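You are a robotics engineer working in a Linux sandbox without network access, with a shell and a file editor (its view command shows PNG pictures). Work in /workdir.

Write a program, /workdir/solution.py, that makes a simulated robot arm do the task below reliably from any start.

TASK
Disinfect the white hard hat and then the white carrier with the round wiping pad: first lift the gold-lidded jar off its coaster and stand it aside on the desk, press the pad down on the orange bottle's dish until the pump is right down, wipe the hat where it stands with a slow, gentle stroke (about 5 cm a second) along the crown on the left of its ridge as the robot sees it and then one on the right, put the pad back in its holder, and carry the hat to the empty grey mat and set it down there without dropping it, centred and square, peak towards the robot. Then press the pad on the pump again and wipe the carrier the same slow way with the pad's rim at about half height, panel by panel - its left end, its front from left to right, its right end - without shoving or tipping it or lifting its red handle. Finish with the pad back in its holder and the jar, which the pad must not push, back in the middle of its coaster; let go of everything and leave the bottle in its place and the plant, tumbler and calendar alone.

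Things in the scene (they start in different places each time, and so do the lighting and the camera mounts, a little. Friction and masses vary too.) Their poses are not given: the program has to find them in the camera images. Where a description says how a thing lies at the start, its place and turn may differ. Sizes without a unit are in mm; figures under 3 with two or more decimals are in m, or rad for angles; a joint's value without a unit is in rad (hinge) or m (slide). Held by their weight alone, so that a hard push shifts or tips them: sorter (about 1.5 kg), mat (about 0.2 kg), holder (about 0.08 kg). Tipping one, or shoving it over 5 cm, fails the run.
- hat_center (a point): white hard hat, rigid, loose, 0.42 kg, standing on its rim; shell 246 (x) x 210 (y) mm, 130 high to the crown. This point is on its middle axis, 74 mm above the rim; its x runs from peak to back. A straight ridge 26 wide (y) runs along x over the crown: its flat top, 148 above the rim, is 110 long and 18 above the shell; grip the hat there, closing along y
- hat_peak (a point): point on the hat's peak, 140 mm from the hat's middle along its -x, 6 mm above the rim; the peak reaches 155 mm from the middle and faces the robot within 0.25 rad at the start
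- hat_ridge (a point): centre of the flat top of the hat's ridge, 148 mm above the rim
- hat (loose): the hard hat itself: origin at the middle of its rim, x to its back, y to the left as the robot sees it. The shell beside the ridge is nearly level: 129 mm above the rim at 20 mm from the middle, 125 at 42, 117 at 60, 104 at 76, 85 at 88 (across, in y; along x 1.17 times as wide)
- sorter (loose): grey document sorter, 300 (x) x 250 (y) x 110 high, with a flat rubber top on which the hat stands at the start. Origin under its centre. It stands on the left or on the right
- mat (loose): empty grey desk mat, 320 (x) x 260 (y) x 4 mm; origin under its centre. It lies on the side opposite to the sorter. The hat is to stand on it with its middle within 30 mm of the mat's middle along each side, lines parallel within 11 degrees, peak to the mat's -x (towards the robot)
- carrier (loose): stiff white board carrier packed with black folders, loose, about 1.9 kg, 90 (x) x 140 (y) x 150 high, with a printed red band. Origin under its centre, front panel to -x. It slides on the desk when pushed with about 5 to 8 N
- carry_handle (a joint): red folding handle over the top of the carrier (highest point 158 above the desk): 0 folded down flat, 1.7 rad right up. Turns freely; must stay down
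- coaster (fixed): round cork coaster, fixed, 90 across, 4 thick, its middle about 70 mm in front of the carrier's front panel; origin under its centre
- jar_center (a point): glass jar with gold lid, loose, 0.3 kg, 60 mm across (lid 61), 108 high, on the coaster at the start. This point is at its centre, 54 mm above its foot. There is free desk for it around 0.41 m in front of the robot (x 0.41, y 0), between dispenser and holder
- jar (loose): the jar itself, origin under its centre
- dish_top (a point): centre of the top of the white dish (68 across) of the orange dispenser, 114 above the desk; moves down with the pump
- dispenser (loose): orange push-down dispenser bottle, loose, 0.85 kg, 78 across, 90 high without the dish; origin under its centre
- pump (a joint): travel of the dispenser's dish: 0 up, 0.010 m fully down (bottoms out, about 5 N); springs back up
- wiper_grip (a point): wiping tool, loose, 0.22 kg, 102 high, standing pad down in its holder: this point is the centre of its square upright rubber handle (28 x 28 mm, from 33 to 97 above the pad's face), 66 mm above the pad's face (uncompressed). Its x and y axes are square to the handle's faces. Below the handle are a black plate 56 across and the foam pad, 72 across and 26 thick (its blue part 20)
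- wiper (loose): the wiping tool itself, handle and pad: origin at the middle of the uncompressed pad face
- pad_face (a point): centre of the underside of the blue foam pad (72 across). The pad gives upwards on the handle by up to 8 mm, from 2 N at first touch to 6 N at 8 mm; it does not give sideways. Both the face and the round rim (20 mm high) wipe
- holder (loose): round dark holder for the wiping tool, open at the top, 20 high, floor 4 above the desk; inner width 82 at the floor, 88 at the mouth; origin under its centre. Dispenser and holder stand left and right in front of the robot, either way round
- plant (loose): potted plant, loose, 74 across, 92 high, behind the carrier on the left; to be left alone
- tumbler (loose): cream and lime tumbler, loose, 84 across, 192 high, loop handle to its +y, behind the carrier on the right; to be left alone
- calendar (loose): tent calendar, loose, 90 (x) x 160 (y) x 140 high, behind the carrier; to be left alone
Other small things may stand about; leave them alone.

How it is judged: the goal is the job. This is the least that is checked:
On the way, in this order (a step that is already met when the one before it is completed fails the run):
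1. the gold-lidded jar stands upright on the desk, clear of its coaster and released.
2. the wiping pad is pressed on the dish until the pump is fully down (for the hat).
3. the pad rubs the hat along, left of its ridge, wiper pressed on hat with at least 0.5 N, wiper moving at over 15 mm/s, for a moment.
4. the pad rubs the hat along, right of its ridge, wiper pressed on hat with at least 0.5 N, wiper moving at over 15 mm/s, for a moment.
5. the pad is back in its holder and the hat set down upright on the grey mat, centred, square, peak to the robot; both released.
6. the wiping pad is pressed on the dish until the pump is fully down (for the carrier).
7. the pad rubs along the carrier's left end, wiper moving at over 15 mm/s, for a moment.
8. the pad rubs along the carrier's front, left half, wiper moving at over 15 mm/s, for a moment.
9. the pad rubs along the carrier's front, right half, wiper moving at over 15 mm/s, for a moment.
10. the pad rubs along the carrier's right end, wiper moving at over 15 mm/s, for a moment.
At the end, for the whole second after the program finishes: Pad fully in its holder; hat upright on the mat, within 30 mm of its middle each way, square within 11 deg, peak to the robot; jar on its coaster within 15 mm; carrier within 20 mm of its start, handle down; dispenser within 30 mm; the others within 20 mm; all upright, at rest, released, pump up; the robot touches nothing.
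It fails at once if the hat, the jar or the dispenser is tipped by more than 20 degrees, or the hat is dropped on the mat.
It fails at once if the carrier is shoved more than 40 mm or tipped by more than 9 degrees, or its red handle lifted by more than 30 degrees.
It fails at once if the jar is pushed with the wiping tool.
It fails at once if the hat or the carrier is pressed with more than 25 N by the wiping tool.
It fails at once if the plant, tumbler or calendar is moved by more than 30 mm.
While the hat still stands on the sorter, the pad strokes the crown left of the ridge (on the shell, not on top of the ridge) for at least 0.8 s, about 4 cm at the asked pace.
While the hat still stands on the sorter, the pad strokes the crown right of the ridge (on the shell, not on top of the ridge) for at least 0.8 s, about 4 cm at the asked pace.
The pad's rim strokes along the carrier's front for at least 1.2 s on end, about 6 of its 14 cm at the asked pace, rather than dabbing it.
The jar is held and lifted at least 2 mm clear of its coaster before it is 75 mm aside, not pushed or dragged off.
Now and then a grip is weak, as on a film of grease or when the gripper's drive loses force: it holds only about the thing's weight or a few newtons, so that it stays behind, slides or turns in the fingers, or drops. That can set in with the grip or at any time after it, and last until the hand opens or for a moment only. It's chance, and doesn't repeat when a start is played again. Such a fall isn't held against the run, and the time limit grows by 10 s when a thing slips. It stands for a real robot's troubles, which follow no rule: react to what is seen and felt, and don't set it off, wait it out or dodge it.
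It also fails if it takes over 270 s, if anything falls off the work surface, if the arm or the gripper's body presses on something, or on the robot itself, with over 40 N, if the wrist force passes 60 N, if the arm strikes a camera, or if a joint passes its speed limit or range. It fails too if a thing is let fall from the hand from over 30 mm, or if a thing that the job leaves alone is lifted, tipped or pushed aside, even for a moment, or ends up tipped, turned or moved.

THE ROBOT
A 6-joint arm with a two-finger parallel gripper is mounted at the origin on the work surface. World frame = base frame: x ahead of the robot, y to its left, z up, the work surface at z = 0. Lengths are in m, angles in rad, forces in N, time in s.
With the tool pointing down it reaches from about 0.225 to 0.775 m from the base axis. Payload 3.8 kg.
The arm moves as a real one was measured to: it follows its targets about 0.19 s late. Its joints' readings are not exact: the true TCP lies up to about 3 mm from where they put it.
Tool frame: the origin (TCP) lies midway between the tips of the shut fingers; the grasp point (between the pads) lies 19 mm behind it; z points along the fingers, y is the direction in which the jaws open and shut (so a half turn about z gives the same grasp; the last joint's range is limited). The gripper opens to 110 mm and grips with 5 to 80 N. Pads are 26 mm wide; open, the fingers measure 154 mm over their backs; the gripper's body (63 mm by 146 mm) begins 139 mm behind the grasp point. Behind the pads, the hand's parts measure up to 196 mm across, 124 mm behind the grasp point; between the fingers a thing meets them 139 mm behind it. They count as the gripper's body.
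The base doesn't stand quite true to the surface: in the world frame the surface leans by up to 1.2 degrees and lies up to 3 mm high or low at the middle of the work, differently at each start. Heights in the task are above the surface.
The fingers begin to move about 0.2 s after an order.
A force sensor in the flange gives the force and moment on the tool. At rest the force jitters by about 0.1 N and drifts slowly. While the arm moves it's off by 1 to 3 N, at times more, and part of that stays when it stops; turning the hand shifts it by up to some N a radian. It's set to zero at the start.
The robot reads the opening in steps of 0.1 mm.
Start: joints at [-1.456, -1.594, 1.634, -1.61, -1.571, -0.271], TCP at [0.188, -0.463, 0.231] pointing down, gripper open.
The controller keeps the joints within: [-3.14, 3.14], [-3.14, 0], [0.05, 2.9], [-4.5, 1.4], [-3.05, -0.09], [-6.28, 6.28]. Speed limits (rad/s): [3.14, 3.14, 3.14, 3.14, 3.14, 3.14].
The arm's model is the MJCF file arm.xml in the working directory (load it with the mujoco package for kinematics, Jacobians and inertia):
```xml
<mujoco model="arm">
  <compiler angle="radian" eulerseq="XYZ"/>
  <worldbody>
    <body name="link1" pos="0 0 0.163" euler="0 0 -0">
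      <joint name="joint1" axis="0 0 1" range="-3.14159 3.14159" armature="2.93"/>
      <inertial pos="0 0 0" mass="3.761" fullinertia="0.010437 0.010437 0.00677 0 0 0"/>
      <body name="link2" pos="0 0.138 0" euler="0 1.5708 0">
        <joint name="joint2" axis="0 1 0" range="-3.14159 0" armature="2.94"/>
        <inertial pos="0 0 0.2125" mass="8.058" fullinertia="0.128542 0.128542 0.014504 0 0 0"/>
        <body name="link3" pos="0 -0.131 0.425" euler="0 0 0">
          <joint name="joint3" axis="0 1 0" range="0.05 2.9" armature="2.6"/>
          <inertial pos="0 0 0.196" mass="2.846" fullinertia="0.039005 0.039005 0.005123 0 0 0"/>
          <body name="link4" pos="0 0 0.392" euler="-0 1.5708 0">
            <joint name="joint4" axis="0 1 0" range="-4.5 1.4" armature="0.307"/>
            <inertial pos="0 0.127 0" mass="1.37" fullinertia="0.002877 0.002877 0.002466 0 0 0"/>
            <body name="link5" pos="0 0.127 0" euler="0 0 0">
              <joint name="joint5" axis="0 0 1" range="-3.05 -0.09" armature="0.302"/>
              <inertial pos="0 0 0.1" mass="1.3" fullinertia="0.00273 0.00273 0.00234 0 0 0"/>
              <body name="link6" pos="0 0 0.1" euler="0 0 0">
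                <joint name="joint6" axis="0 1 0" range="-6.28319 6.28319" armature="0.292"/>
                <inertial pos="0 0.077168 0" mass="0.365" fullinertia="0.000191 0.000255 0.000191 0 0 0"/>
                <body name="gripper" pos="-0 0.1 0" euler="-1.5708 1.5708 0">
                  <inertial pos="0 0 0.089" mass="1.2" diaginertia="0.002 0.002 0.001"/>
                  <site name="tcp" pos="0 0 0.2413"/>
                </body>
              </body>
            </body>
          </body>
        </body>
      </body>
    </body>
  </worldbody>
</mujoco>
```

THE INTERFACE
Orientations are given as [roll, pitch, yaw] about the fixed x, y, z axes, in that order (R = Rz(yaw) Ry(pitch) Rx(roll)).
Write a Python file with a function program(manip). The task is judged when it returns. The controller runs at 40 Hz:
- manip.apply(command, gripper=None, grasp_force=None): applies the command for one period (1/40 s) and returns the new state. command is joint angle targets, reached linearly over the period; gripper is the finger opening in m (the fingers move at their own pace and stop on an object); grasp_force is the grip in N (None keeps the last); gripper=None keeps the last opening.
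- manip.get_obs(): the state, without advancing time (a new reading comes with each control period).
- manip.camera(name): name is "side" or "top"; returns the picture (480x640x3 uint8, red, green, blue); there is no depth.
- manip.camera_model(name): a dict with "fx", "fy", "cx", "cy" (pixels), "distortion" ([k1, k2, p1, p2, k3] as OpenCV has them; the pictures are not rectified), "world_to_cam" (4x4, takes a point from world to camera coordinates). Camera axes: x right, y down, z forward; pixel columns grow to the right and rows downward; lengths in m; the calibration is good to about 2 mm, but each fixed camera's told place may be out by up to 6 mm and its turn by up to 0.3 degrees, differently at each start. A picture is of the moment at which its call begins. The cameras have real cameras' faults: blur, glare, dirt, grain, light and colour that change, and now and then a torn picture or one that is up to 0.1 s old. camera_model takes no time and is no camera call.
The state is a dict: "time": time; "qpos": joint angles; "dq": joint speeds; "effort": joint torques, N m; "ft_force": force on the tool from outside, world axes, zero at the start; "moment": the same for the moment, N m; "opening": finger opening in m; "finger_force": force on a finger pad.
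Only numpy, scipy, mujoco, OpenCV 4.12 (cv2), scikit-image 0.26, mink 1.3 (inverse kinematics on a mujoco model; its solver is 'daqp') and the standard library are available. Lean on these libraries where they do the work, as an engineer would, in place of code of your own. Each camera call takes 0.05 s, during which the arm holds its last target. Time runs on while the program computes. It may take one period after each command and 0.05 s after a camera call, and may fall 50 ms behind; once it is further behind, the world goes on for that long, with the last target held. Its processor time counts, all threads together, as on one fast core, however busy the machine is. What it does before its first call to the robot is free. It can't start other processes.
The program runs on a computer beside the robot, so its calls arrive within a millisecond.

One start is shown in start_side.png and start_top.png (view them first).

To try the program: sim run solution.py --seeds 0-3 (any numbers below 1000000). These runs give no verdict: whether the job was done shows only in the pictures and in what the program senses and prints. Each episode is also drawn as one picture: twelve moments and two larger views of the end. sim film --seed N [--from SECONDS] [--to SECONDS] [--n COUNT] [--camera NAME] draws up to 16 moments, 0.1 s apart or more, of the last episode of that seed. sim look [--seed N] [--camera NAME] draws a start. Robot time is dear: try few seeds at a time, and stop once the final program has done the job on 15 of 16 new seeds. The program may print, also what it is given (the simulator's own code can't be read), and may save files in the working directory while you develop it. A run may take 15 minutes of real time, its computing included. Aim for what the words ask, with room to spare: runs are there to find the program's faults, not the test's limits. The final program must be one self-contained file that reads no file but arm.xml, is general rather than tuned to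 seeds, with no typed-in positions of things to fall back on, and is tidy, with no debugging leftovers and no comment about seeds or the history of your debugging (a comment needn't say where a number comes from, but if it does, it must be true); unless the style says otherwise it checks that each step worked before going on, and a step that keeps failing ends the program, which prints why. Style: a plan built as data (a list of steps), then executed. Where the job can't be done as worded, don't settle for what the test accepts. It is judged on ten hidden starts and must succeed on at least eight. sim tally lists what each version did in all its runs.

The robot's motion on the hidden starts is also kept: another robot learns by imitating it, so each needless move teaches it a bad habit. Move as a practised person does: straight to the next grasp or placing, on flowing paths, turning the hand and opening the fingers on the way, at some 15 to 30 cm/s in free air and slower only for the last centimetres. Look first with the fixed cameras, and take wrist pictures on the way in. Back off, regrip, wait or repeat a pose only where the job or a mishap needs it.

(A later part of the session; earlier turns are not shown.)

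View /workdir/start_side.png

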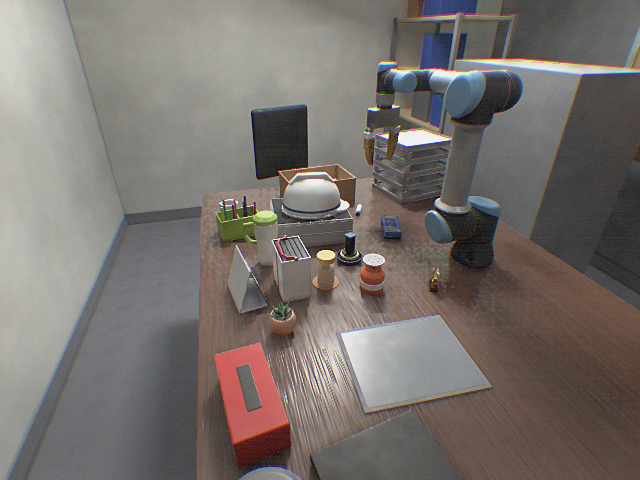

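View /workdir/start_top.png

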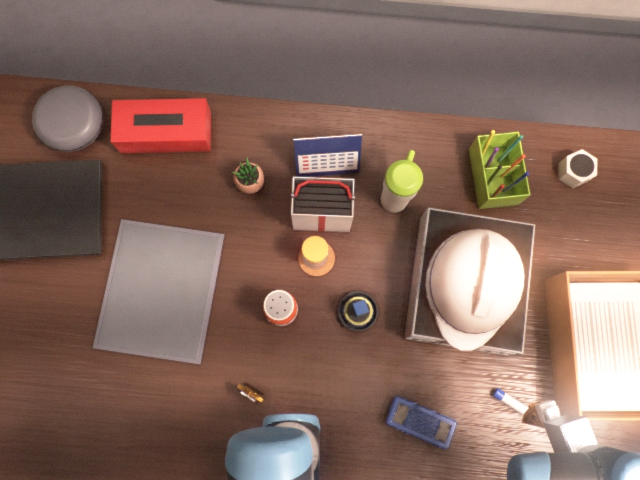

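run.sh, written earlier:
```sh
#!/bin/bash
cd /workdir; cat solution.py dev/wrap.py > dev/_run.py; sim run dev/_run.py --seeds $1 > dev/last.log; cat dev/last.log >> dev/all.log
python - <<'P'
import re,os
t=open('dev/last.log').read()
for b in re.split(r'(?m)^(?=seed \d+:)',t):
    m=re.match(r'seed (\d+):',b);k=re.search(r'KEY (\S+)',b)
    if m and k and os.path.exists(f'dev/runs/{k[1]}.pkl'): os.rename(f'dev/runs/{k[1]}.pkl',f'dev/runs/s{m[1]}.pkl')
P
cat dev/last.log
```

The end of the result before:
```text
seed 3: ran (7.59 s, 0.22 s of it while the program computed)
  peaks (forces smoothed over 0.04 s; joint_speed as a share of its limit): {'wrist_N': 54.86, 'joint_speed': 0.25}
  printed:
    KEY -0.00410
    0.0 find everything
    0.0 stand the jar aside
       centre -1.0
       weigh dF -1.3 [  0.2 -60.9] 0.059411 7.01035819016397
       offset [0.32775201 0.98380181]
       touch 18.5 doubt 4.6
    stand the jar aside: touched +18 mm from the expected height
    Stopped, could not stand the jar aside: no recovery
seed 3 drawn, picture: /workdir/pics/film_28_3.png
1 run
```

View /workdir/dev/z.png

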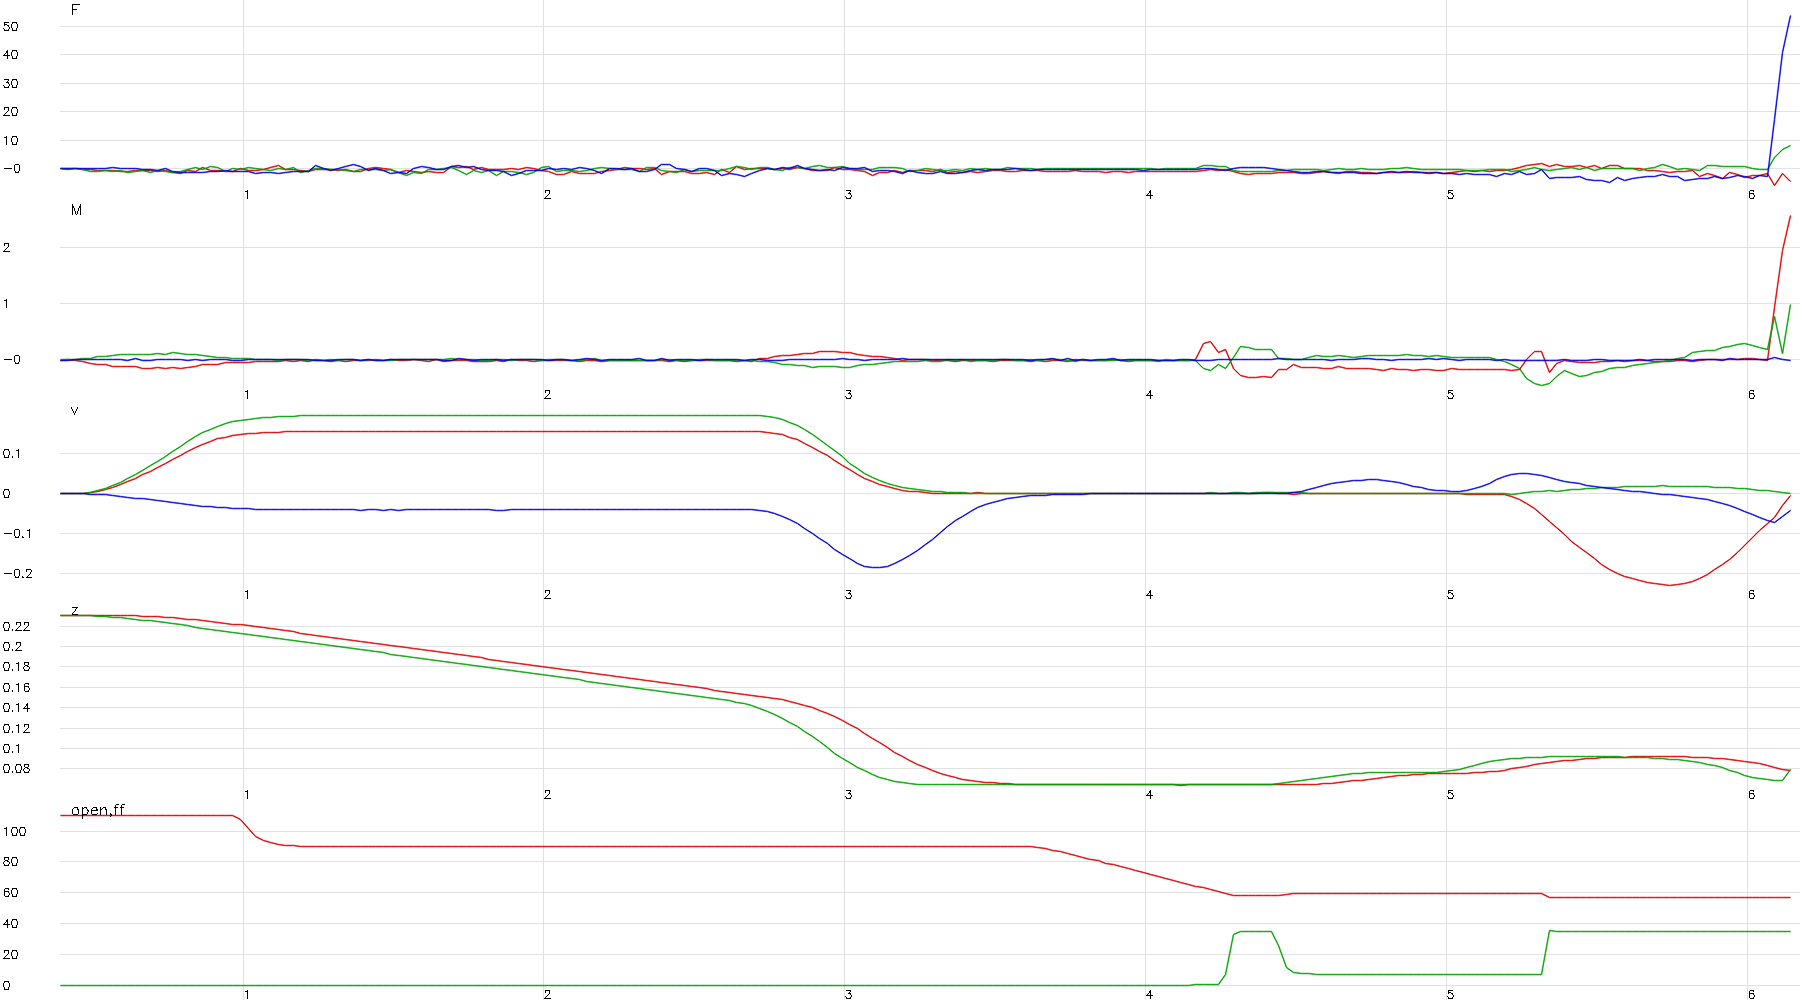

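```bash
cd /workdir/dev; python - <<'E'
from util import *
np.set_printoptions(precision=2,suppress=True,linewidth=200)
L=pickle.load(open('runs/s3.pkl','rb'))['log']
for l in L:
    if 4.05<l['time']<5.6 or l['time']>5.95: print('%.2f'%l['time'],l['p'][:3]*1000,l['ft_force'],l['moment'],'%.1f %.1f'%(l['opening']*1000,l['finger_force']))
E
cd ..; sim film --seed 3 --from 4.2 --to 6.3 --n 8 --camera side
```

```text
4.07 [538.03 -22.79  64.01] [-0.83 -0.   -0.37] [-0.01  0.   -0.01] 69.3 0.0
4.09 [538.02 -22.79  64.  ] [-0.9   0.23 -0.2 ] [-0.01 -0.02 -0.01] 68.0 0.0
4.12 [538.02 -22.79  64.  ] [-1.03  0.06 -0.36] [-0.   -0.01  0.01] 66.8 0.0
4.14 [538.03 -22.79  64.  ] [-0.92  0.09 -0.17] [-0.02 -0.    0.  ] 65.6 0.0
4.17 [538.03 -22.79  64.  ] [-1.    0.09 -0.18] [ 0.01 -0.01 -0.01] 64.3 0.0
4.19 [538.03 -22.79  64.  ] [-0.45  1.23 -0.01] [ 0.29 -0.16 -0.  ] 63.0 0.5
4.22 [538.04 -22.76  64.  ] [-0.17  1.22  0.17] [ 0.33 -0.18 -0.01] 61.8 0.5
4.24 [538.1  -22.69  64.04] [-0.59  0.73 -0.17] [ 0.13 -0.09  0.  ] 60.6 0.5
4.27 [538.11 -22.68  64.04] [-0.24  0.83 -0.54] [ 0.18 -0.15  0.  ] 59.4 6.9
4.29 [538.11 -22.66  64.03] [-0.83 -0.43  0.02] [-0.16  0.04  0.01] 58.3 32.5
4.32 [538.15 -22.58  64.02] [-1.57 -0.91  0.38] [-0.29  0.23 -0.  ] 58.3 35.0
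4.34 [538.18 -22.55  64.02] [-1.84 -0.99  0.31] [-0.32  0.21  0.  ] 58.3 35.0
4.37 [538.22 -22.5   64.02] [-1.72 -1.    0.39] [-0.31  0.18  0.01] 58.3 35.0
4.39 [538.26 -22.42  64.02] [-1.8  -1.08  0.47] [-0.3   0.19 -0.  ] 58.3 35.0
4.42 [538.31 -22.35  64.03] [-1.79 -0.95  0.25] [-0.31  0.18  0.01] 58.3 35.0
4.44 [538.35 -22.28  64.03] [-1.31 -0.62 -0.24] [-0.17  0.03  0.02] 58.0 26.0
4.47 [538.39 -22.19  64.05] [-1.34 -0.49 -0.72] [-0.18  0.02  0.  ] 58.8 11.6
4.49 [538.39 -22.12  64.09] [-1.29 -0.28 -0.98] [-0.08  0.01  0.01] 59.2 8.4
4.52 [538.35 -22.05  64.19] [-1.56 -0.3  -1.45] [-0.13  0.01  0.  ] 59.3 7.5
4.54 [538.36 -22.01  64.41] [-1.65 -0.26 -1.3 ] [-0.13  0.05  0.01] 59.3 7.2
4.57 [538.36 -21.99  64.76] [-1.4  -0.26 -1.1 ] [-0.13  0.07  0.01] 59.3 7.1
4.59 [538.35 -21.97  65.22] [-0.98 -0.66 -0.95] [-0.15  0.06  0.  ] 59.4 7.0
4.62 [538.35 -21.96  65.79] [-1.17 -0.36 -1.32] [-0.15  0.06 -0.01] 59.4 7.0
4.64 [538.37 -21.95  66.46] [-1.6   0.23 -1.32] [-0.12  0.08  0.01] 59.4 7.0
4.67 [538.38 -21.94  67.18] [-1.02 -0.11 -1.4 ] [-0.15  0.07  0.  ] 59.4 7.0
4.69 [538.39 -21.95  67.98] [-1.01 -0.21 -1.29] [-0.15  0.05  0.01] 59.4 7.0
4.72 [538.41 -21.95  68.81] [-1.29  0.1  -1.54] [-0.15  0.06  0.02] 59.4 7.0
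4.74 [538.42 -21.95  69.67] [-1.17 -0.09 -1.54] [-0.15  0.08  0.02] 59.5 7.0
4.77 [538.43 -21.95  70.55] [-1.64 -0.17 -1.53] [-0.17  0.09  0.02] 59.5 7.0
4.79 [538.45 -21.95  71.42] [-1.12 -0.33 -1.29] [-0.18  0.08  0.01] 59.5 7.0
4.82 [538.47 -21.96  72.23] [-1.4   0.25 -1.06] [-0.15  0.08 -0.01] 59.5 7.0
4.84 [538.49 -21.96  72.96] [-1.26  0.27 -1.26] [-0.18  0.08  0.  ] 59.4 7.0
4.87 [538.51 -21.97  73.6 ] [-1.25  0.3  -1.01] [-0.17  0.09  0.01] 59.4 7.0
4.89 [538.51 -21.97  74.1 ] [-1.05  0.28 -1.2 ] [-0.18  0.08  0.01] 59.4 7.0
4.92 [538.51 -21.97  74.51] [-1.38 -0.21 -1.45] [-0.18  0.08  0.  ] 59.4 7.0
4.94 [538.51 -21.97  74.83] [-1.3  -0.31 -1.52] [-0.18  0.07  0.02] 59.4 7.0
4.97 [538.51 -21.97  75.09] [-1.35 -0.25 -1.45] [-0.18  0.08  0.  ] 59.4 7.0
4.99 [538.49 -21.96  75.28] [-1.65 -0.29 -1.63] [-0.19  0.05  0.02] 59.4 7.0
5.02 [538.48 -21.96  75.43] [-1.22 -0.34 -1.76] [-0.15  0.05  0.01] 59.4 7.0
5.04 [538.47 -21.95  75.57] [-0.99 -0.28 -1.91] [-0.18  0.05 -0.01] 59.4 7.0
5.07 [538.45 -21.94  75.73] [-0.53 -0.6  -1.73] [-0.16  0.04  0.01] 59.4 7.0
5.09 [538.43 -21.94  75.96] [-0.76 -0.66 -1.92] [-0.17  0.04  0.01] 59.4 7.0
5.12 [538.4  -21.93  76.32] [-0.48 -0.63 -2.08] [-0.17  0.04  0.01] 59.4 7.0
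5.14 [538.36 -21.92  76.86] [-0.77 -0.37 -2.07] [-0.17  0.04  0.01] 59.4 7.0
5.17 [538.33 -21.91  77.64] [-0.56 -0.35 -2.59] [-0.17  0.01 -0.  ] 59.4 7.0
5.19 [538.3  -21.92  78.66] [-0.42 -0.14 -1.56] [-0.17 -0.02  0.01] 59.4 7.0
5.22 [538.21 -21.94  79.85] [-0.38 -0.86 -1.84] [-0.19 -0.09 -0.  ] 59.4 7.0
5.24 [537.97 -21.97  81.12] [ 0.45 -0.72 -1.  ] [-0.17 -0.16 -0.01] 59.4 7.0
5.27 [537.5  -21.92  82.41] [ 1.18 -0.14 -1.9 ] [ 0.01 -0.34 -0.01] 59.4 7.0
5.29 [536.73 -21.85  83.66] [ 1.53  0.56 -1.66] [ 0.15 -0.42 -0.01] 59.4 7.0
5.32 [535.62 -21.69  84.84] [ 1.87 -0.19 -0.4 ] [ 0.15 -0.45 -0.  ] 59.4 7.0
5.34 [534.07 -21.51  85.89] [ 0.87 -0.54 -3.47] [-0.22 -0.42 -0.  ] 57.1 35.2
5.37 [532.18 -21.35  86.89] [ 1.62 -0.16 -2.92] [-0.06 -0.3  -0.01] 57.1 35.0
5.39 [529.8  -21.19  87.71] [ 0.75  0.03 -2.91] [-0.01 -0.2   0.01] 57.1 35.0
5.42 [527.01 -20.96  88.44] [ 0.78  0.3  -3.08] [-0.03 -0.24 -0.01] 57.1 35.0
5.44 [523.84 -20.68  89.09] [ 1.22 -0.14 -2.57] [-0.04 -0.29 -0.01] 57.1 35.0
5.47 [520.31 -20.4   89.66] [ 0.47  0.39 -3.84] [-0.04 -0.28 -0.  ] 57.1 35.0
5.49 [516.4  -20.08  90.17] [ 1.14 -0.43 -4.11] [-0.04 -0.23  0.01] 57.1 35.0
5.52 [512.13 -19.73  90.6 ] [ 0.25  0.11 -4.03] [-0.03 -0.21  0.  ] 57.1 35.0
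5.54 [507.53 -19.36  90.96] [ 1.2  -0.02 -4.89] [-0.03 -0.15 -0.  ] 57.1 35.0
5.57 [502.63 -18.95  91.25] [ 1.07  0.09 -2.95] [-0.01 -0.14 -0.01] 57.1 35.0
5.59 [497.51 -18.53  91.48] [ 0.28  0.02 -3.92] [-0.03 -0.14 -0.  ] 57.1 35.0
5.97 [418.92 -11.8   88.35] [-1.96  0.89 -2.5 ] [0.01 0.27 0.01] 57.1 35.0
5.99 [415.44 -11.47  87.33] [-2.94  0.66 -2.78] [0.03 0.29 0.01] 57.1 35.0
6.02 [412.44 -11.19  86.13] [-2.41  0.19 -3.25] [0.02 0.26 0.  ] 57.1 35.0
6.04 [409.92 -10.95  84.72] [-2.45 -0.3  -2.3 ] [0.   0.23 0.  ] 57.1 35.0
6.07 [407.86 -10.76  83.11] [-1.77 -0.41 -2.82] [-0.01  0.18  0.  ] 57.1 35.0
6.09 [406.18 -10.59  81.35] [-5.67  3.98 17.21] [0.94 0.77 0.05] 57.1 35.0
6.12 [404.84 -10.45  79.54] [-1.59  6.74 40.84] [ 1.96  0.11 -0.  ] 57.1 35.0
6.14 [404.71 -10.43  78.48] [-4.52  8.12 53.99] [ 2.59  0.98 -0.01] 57.1 35.0
picture: /workdir/pics/part_0_3.png
```

```bash
cd /workdir; python - <<'E'
s=open('solution.py').read()
def rep(a,b,n=1):
    global s
    assert s.count(a)>=1,a
    s=s.replace(a,b)
def between(a,b,new):
    global s
    i=s.index(a);j=s.index(b,i);s=s[:i]+new+s[j:]
rep('''ACCEL = .7
''','''ACCEL = .7
LEAD = .08                              # targets run this far ahead, to cancel part of the arm's lag
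''')
rep('def timed_path(waypoints, speed, end_speed):\n    """One pose per period along the waypoints, with rounded corners and limited acceleration."""',
'def timed_path(waypoints, start_speed, speed, end_speed):\n    """One pose per period along the waypoints, with rounded corners and limited acceleration.\n    A path that ends in motion leads into a contact, so it slows down early."""')
rep('''    v2[0], v2[-1] = 0, end_speed ** 2
''','''    if end_speed:
        v2 = np.minimum(v2, (end_speed + 3.5 * (s[-1] - s)) ** 2)
    v2[0], v2[-1] = start_speed ** 2, end_speed ** 2
''')
rep('''        self.jaws, self.squeeze = None, None
''','''        self.velocity = np.zeros(4)
        self.jaws, self.squeeze = self.state["opening"], None
''')
between('    def step(self, target):','        for _ in range(2):','''    def step(self, target):
        self.velocity = (target - self.target) / DT
        self.target = target
        ahead = target + LEAD * np.clip(self.velocity, -FAST / SCALE, FAST / SCALE)
        self.task.set_target(mink.SE3.from_rotation_and_translation(
            mink.SO3.from_rpy_radians(np.pi, 0, ahead[3]), ahead[:3]))
''')
rep("YAW_ARM = .15                           # path length that one radian of turning counts as","SCALE = np.array([1, 1, 1, .15])        # one radian of turning counts as 15 cm of path")
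rep("    scale = np.array([1, 1, 1, YAW_ARM])\n","")
rep("* scale","* SCALE");rep("/ scale","/ SCALE")
rep('''    def settle(self''','''    def brake(self):
        """Comes to a smooth stop."""
        velocity = self.velocity
        for share in np.linspace(1, 0, int(np.linalg.norm(velocity * SCALE) / (2 * ACCEL * DT)) + 2)[1:]:
            self.step(self.target + share * velocity * DT)

    def stop_at(self, pose):
        self.step(pose)
        self.velocity = np.zeros(4)

    def settle(self''')
between('    def parking_spot(self):','# -------------------------------------------------------------------------------------','''    def parking_spot(self):
        """Free desk for the jar: off the coaster, out of the pad's lane, away from the rest."""
        spots = FREE_DESK + np.mgrid[-.09:.041:.005, -.06:.061:.005].reshape(2, -1).T
        carrier = self.pose("carrier")
        ahead = (carrier[:2] - spots) @ unit(carrier[2]) - CARRIER_HALF[0]
        cost = (np.linalg.norm(spots - FREE_DESK, axis=1)
                + 9 * np.maximum(.100 - np.linalg.norm(spots - self.pose("coaster")[:2], axis=1), 0)
                + 9 * np.maximum(2 * PAD + .075 - ahead, 0)
                + 3 * np.maximum(.080 - self.room(spots, .01, ["jar"]), 0))
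        return spots[cost.argmin()]

    def resting_spot(self, near):
        """Bare desk close by, where the wiper can stand to be gripped anew."""
        spots = FREE_DESK + np.mgrid[-.11:.16:.01, -.2:.201:.01].reshape(2, -1).T
        crowding = np.maximum(.075 - self.room(spots, 0, ["wiper"]), 0)
        return spots[np.argmin(np.linalg.norm(spots - near, axis=1) + 20 * crowding)]

    def find_again(self, view, name):
        """Updates a thing that stands upright somewhere else than thought; says if it was found."""
        yaws = {"jar": (0,), "wiper": fan(.78, .26), "hat": fan(.8, .1)}[name]
        supports = {"mat": MAT_TOP, "sorter": SORTER_TOP, "coaster": COASTER_TOP, "holder": HOLDER_FLOOR}
        best = .55
        for level in (0., SORTER_TOP):
            seen, match = view.find(name, (.24, .76, -.54, .54), yaws, level)
            xy = self.corrected(seen)[:2]
            under = [top for other, top in supports.items()
                     if self.room(xy, 0, set(BULK) - {other}) < 0]
            base = max(under, default=0.)
            if match > best and abs(base - level) < .01:
                best, self.seen[name], self.base[name] = match, seen, base
                self.placed.pop(name, None)
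        return best > .55


''')
between('# Width between the pads','# The carrier\'s panels','''# Width between the pads, opening to come and go with, grip force, height of the fingertips above
# the thing's foot, how far it can slide down before it drops, radius it needs when carried, weight.
Grip = namedtuple("Grip", "width opening squeeze depth slide radius weight")
GRIPS = {
    "jar": Grip(.060, .090, 18, .060, .045, .045, 2.9),
    "wiper": Grip(.028, .056, 30, .053, .045, .050, 2.2),
    "hat": Grip(.026, .056, 35, .131, .016, .150, 4.1),
}

''')
rep('''    moment: np.ndarray      # wrist moment with nothing touching the thing
''','''    moment: np.ndarray      # wrist moment with nothing touching the thing
    secure: bool = True
''')
rep('''        self.calibrated = False
''','''        self.calibrated = False
        self.lookout = self.arm.pose
        self.task_thing = None
''')
between('    def watch(self):','    def sideways','''    def watch(self):
        held, state = self.held, self.arm.state
        if not held:
            return
        if state["opening"] < held.opening - .008:
            self.held = None
            raise Mishap(f"the {held.name} slipped out of the fingers")
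        if held.secure and (state["finger_force"] < .6 * GRIPS[held.name].squeeze
                            or abs(state["opening"] - held.opening) > .003):
            raise Mishap(f"the grip on the {held.name} is failing")

''')
between('    def follow(self','    def travel','''    def follow(self, waypoints, speed=FAST, end_speed=0., jaws=None):
        """Moves through free air, setting the jaws once under way; stops on meeting anything."""
        arm = self.arm
        start = arm.target
        for pose in timed_path([start] + waypoints, np.linalg.norm(arm.velocity[:3]), speed, end_speed):
            if jaws and np.linalg.norm((arm.pose - start)[:2]) > .02:
                arm.jaws = jaws
            arm.step(pose)
            under_way = np.linalg.norm((arm.pose - start)[:3]) > .02
            if under_way and (arm.force(2)[2] > 8 or np.linalg.norm(arm.moment(2)) > .8):
                arm.stop_at(arm.pose)
                raise Mishap("bumped into something")

''')
rep('''        radius = GRIPS[self.held.name].radius if self.held else .06
''','''        radius = GRIPS[self.held.name].radius if self.held else .06
''')
between('    def feel_down','    # ---- taking','''    def feel_down(self, threshold, lowest):
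        """Creeps down until the upward force has risen by the threshold.
        Returns the TCP height there, or None on reaching the lowest height."""
        arm = self.arm
        free = [f[2] for f in arm.forces][-8:]
        while arm.pose[2] > lowest:
            arm.nudge(z=-CREEP * DT)
            free.append(arm.force(1)[2])
            if arm.force(2)[2] - np.median(free[:-3][:22][-14:]) > threshold:
                z = arm.pose[2]
                arm.stop_at(np.r_[arm.target[:2], z, arm.target[3]])
                return z
        arm.brake()
        return None

    def touch(self, xy, height, yaw, threshold, give=0., jaws=None):
        """Goes over a surface and down onto it, then on by as much as it gives under the
        threshold force. Returns the TCP height there; a wrong height is a mishap."""
        desk = self.scene.desk
        expected, terms = self.level(xy, height - give)
        doubt = 2.5 * desk.doubt(terms)
        self.travel(xy, height + doubt + .003, yaw, CREEP, jaws)
        z = self.feel_down(threshold, expected - doubt - .003)
        print("   touch %.1f doubt %.1f" % (((z or 0) - expected) * 1e3, doubt * 1e3))  # DEV
        if z is None or z > expected + doubt + .003:
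            self.scene.desk = Desk()
            raise Mishap("the surface was not felt at the height where it should be")
        desk.learn(terms, z - expected)
        return z

''')
between('    def take(self','    def let_go','''    def take(self, name):
        arm, scene, grip = self.arm, self.scene, GRIPS[name]
        pose, base = scene.pose(name), scene.base[name]
        if self.astride == name:
            pose[:2] = arm.target[:2]
        elif name == "hat":     # the ridge is low, so the fingertips first feel for the shell
            yaw = self.grip_yaw(name, pose[:2], pose[2])
            self.touch(pose[:2], base + SHELL(grip.opening / 2), yaw, 3., jaws=grip.opening)
            self.follow([arm.target + [0, 0, .003, 0]])
        else:
            self.travel(pose[:2], base + grip.depth, self.grip_yaw(name, pose[:2], pose[2]), jaws=grip.opening)
        self.astride = None
        force, moment = self.close_on(grip)
        opening = arm.state["opening"]
        if abs(opening - grip.width) > .005:
            raise Mishap(f"the fingers closed to {1000 * opening:.0f} mm on the {name}")
        yaw = nearest(0, pose[2] - arm.target[3], np.pi) if name == "hat" else 0
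        self.held = Held(name, arm.target, base, np.zeros(2), yaw, opening, moment)
        self.weigh(force, pose[:2])

    def weigh(self, empty_force, expected_xy):
        """Starts the lift slowly. The thing's weight must be felt, and its moment tells how far
        off centre the thing is held. The first good grip shows the camera's offset."""
        arm, held, weight = self.arm, self.held, GRIPS[self.held.name].weight
        for _ in range(18):
            arm.nudge(z=.025 * DT)
        felt, moment = empty_force - arm.force(10)[2], arm.moment(10) - held.moment
        off = np.array([moment[1], -moment[0]]) / weight @ turn(held.taken[3])
        print("   weigh %.2f" % (felt / weight), (off * 1e3).round(1), arm.state["opening"], round(arm.state["finger_force"], 1))  # DEV
        if felt < .62 * weight or np.linalg.norm(off) > .025:
            raise Mishap(f"the {held.name} stayed behind")
        held.moment = arm.moment(10)
        if held.name != "hat":
            held.offset[0] = off[0]
        if not self.calibrated:
            self.scene.camera_offset += held.taken[:2] + turn(held.taken[3]) @ held.offset - expected_xy
            self.calibrated = True
            print("   offset", self.scene.camera_offset * 1e3)  # DEV

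''')
rep("            pose[:2] = arm.target[:2]\n","            pass\n")
rep('''        if self.astride == name:
            pass
        elif name == "hat":     # the ridge is low, so the fingertips first feel for the shell
            yaw = self.grip_yaw(name, pose[:2], pose[2])
            self.touch(pose[:2], base + SHELL(grip.opening / 2), yaw, 3., jaws=grip.opening)
            self.follow([arm.target + [0, 0, .003, 0]])
        else:
            self.travel(pose[:2], base + grip.depth, self.grip_yaw(name, pose[:2], pose[2]), jaws=grip.opening)
        self.astride = None
''','''        if not self.astride:
            yaw = self.grip_yaw(name, pose[:2], pose[2])
            if name == "hat":   # the ridge is low, so the fingertips first feel for the shell
                self.touch(pose[:2], base + SHELL(grip.opening / 2), yaw, 3., jaws=grip.opening)
                self.follow([arm.target + [0, 0, .003, 0]])
            else:
                self.travel(pose[:2], base + grip.depth, yaw, jaws=grip.opening)
        self.astride = False
''')
rep("        self.task_thing = None\n","        self.astride = False    # the open fingers are in place for gripping again\n")
rep('''                zero = arm.moment(6)
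''','''                force, zero = arm.force(5)[2], arm.moment(5)
''')
rep('''            if tick == 9:''','''            if tick == 10:''')
rep('''            if arm.jaws == 0 and np.ptp(openings[-4:]) < .0003:
                break
        return zero''','''            if arm.jaws == 0 and np.ptp(openings[-4:]) < .0003:
                break
        return force, zero''')
rep('''so the thing stays put."""''','''so the thing stays put.
        Returns the upward force and the moment from before the fingers touched."""''')
between('    def let_go','    def put','''    def let_go(self, name):
        arm, grip = self.arm, GRIPS[name]
        self.held, arm.jaws = None, grip.opening
        for _ in range(60):
            arm.hold(DT)
            if arm.state["opening"] > grip.width + .008:
                return
        raise Failure("the fingers do not open")

''')
rep("        self.let_go()\n","        self.let_go(held.name)\n")
between('    def recover(self):','Step = namedtuple','''    # ---- mishaps

    def set_down_with_care(self):
        """Stands a thing down that may have slid or turned in the fingers. Returns whether it is
        back where it was taken, with the hand in place round it."""
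        arm, scene, held = self.arm, self.scene, self.held
        if np.linalg.norm((arm.target - held.taken)[:2]) < .003:
            self.feel_down(2.5, held.taken[2] + .001)
            self.let_go(held.name)
            self.follow([held.taken], speed=.08)
            return True
        here = arm.target[:2]
        if held.name == "hat":
            xy, base = min([(held.taken[:2], held.base), (scene.pose("mat")[:2], MAT_TOP)],
                           key=lambda place: np.linalg.norm(place[0] - here))
        else:
            xy, base = scene.parking_spot() if held.name == "jar" else scene.resting_spot(here), 0.
        self.travel(xy, base + GRIPS[held.name].slide, arm.target[3], CREEP)
        self.feel_down(2.5, self.level(xy, base - .025)[0])
        self.let_go(held.name)
        scene.placed[held.name], scene.base[held.name] = np.r_[xy, arm.target[3] + held.yaw], base
        return False

    def recover(self, name):
        """Gets the hand free, and looks for the thing unless it is known to be between the fingers."""
        arm = self.arm
        if self.held:
            self.held.secure = False
        arm.brake()
        if self.held:
            self.astride = self.set_down_with_care()
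        if self.astride:
            return
        self.let_go(name)
        self.follow([arm.target + [0, 0, max(.03, .17 - arm.target[2]), 0]], end_speed=.1)
        self.travel(self.lookout[:2], self.lookout[2], nearest(self.lookout[3], arm.target[3], np.pi))
        arm.settle()
        if not any(self.scene.find_again(View(self.manip, 3), name) for _ in range(2)):
            raise Failure(f"the {name} is not to be seen standing upright")


''')
between('def execute','def program','''def execute(job, step):
    """Does one step, first taking the thing it needs; after a mishap, recovers and tries again."""
    upset = False
    for _ in range(TRIES):
        try:
            if upset and step.holding:
                job.recover(step.holding)
            if step.holding and not job.held:
                job.take(step.holding)
            return step.action(job, *step.args)
        except Mishap as mishap:
            print("%.2f" % job.arm.state["time"], job.arm.pose.round(3))  # DEV
            print(f"Trying to {step.what}: {mishap}.")
            upset = True
    raise Failure(f"it went wrong {TRIES} times")


''')
rep("TRIES = 4","TRIES = 5")
open('solution.py','w').write(s)
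E
dev/run.sh 3; cd dev; python pl.py 3
```

View /workdir/dev/z.png

```text
seed 3: ran (75.48 s, 0.25 s of it while the program computed)
  peaks (forces smoothed over 0.04 s; joint_speed as a share of its limit): {'wrist_N': 17.04, 'joint_speed': 0.51}
  printed:
    KEY -0.00410
    0.0 find everything
    0.0 stand the jar aside
       centre -1.5
       weigh 1.04 [6.4 1.6] 0.058685 18.0
       offset [-4.86045541  4.38787941]
       touch -2.6 doubt 4.6
    7.2 wet the pad for the hat
       centre 2.4
       weigh 1.12 [ 1.4 -5.6] 0.027346 30.2
       touch 1.3 doubt 8.0
    14.4 wipe the hat left of its ridge
       touch -2.4 doubt 2.8
       rubbed 1.7749999999999977
    19.8 wipe the hat right of its ridge
       touch -3.2 doubt 3.6
       rubbed 1.699999999999998
    24.1 put the pad in its holder
       touch -1.4 doubt 2.5
    27.8 carry the hat to the mat
       touch -5.8 doubt 7.2
       centre 1.5
       weigh 1.01 [ 4.1 -1.8] 0.023958 34.9
       touch -5.1 doubt 5.3
    38.0 wet the pad for the carrier
       weigh 1.19 [2.  0.9] 0.027225 29.9
       touch -4.7 doubt 2.6
    46.7 wipe the carrier's left end
       panel 0.066 [-0.04  0.04] [0.04556455 0.0623579 ] [np.float64(0.08000000000000007)]
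       contact -8.722039576664056
       longest 1.674999999999998
    52.6 wipe the carrier's front
       panel 0.066 [-0.064  0.064] [0.02990866 0.11031832] [np.float64(0.1280000000000001)]
       contact -9.613837330219324
       longest 2.4499999999999953
    59.0 wipe the carrier's right end
       panel 0.066 [-0.04  0.04] [0.10046003 0.03578783] [np.float64(0.08000000000000007)]
       contact -5.2910744429173775
       longest 1.674999999999998
    63.9 put the pad back in its holder
       touch -3.5 doubt 2.5
    67.5 put the jar back on its coaster
       centre -4.0
       weigh 1.27 [2.4 5.8] 0.058322 18.0
       touch 2.8 doubt 3.0
    73.2 lift the hand clear
    Done.
seed 3 drawn, picture: /workdir/pics/film_29_3.png
1 run
```

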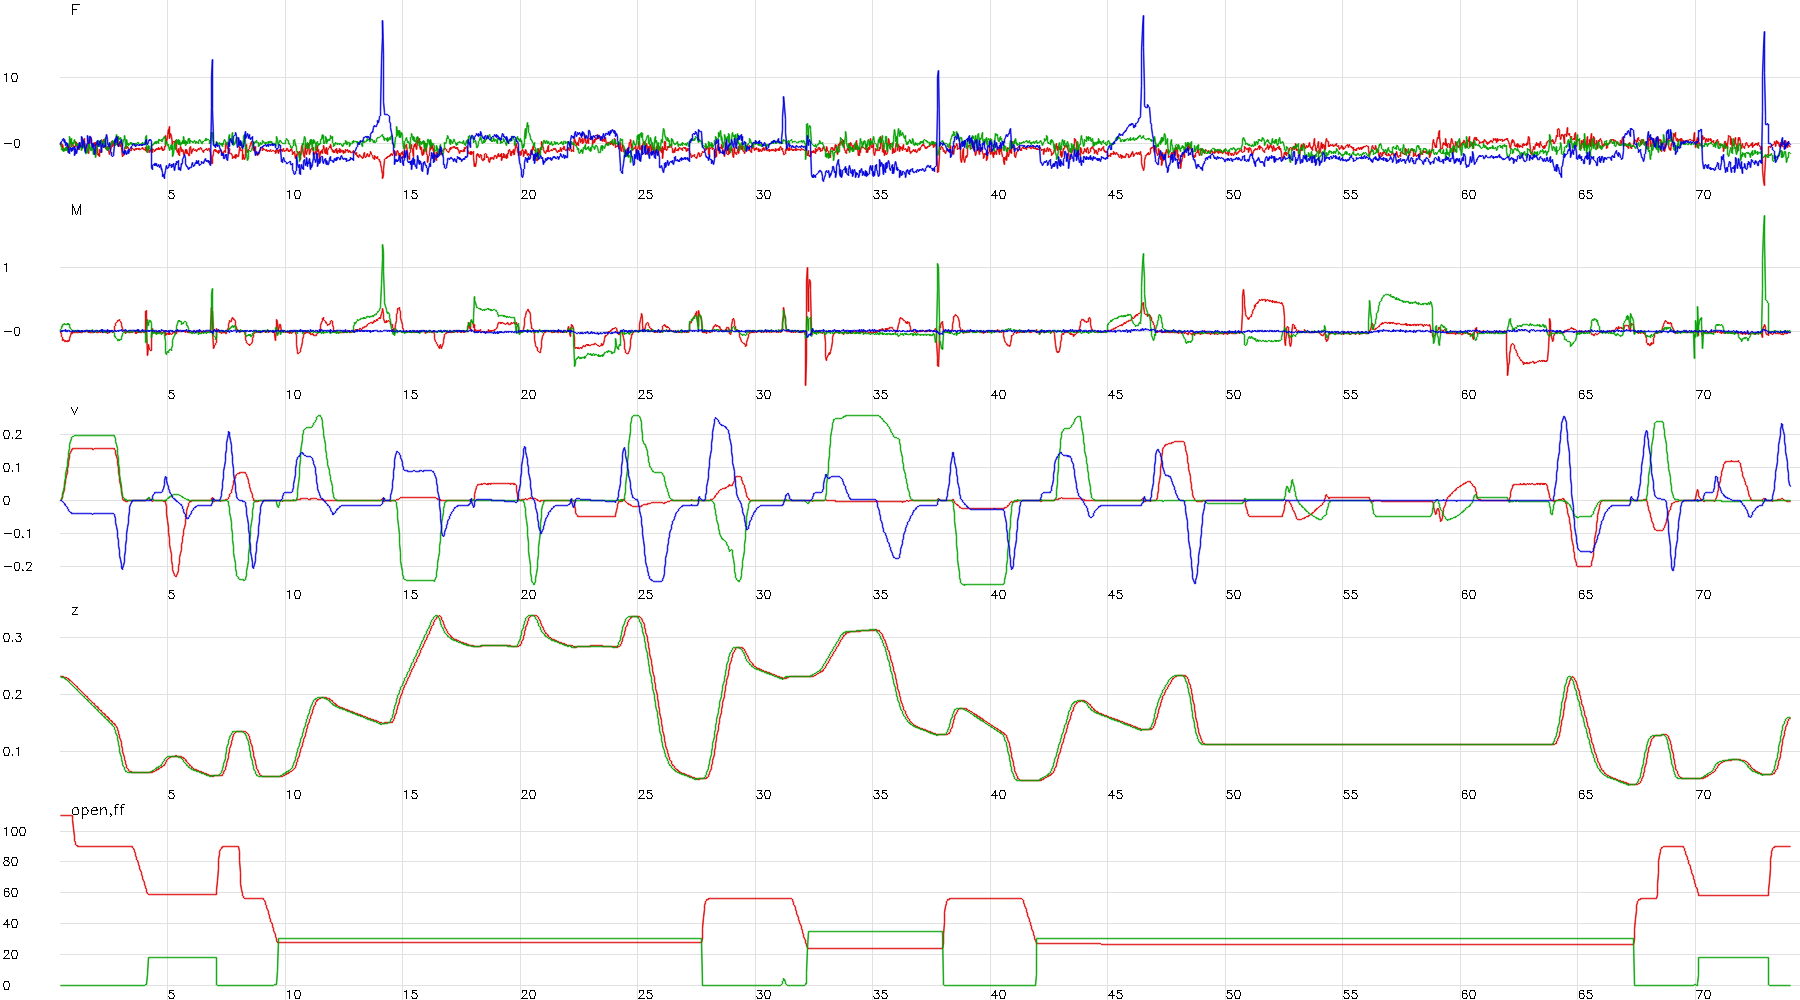

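```bash
cd /workdir; sim film --seed 3 --from 41.5 --to 53 --n 12 --camera side; cd dev; python pl.py 3 40 68
```

View /workdir/pics/film_29_3.png

View /workdir/dev/z.png

```text
picture: /workdir/pics/part_1_3.png
```

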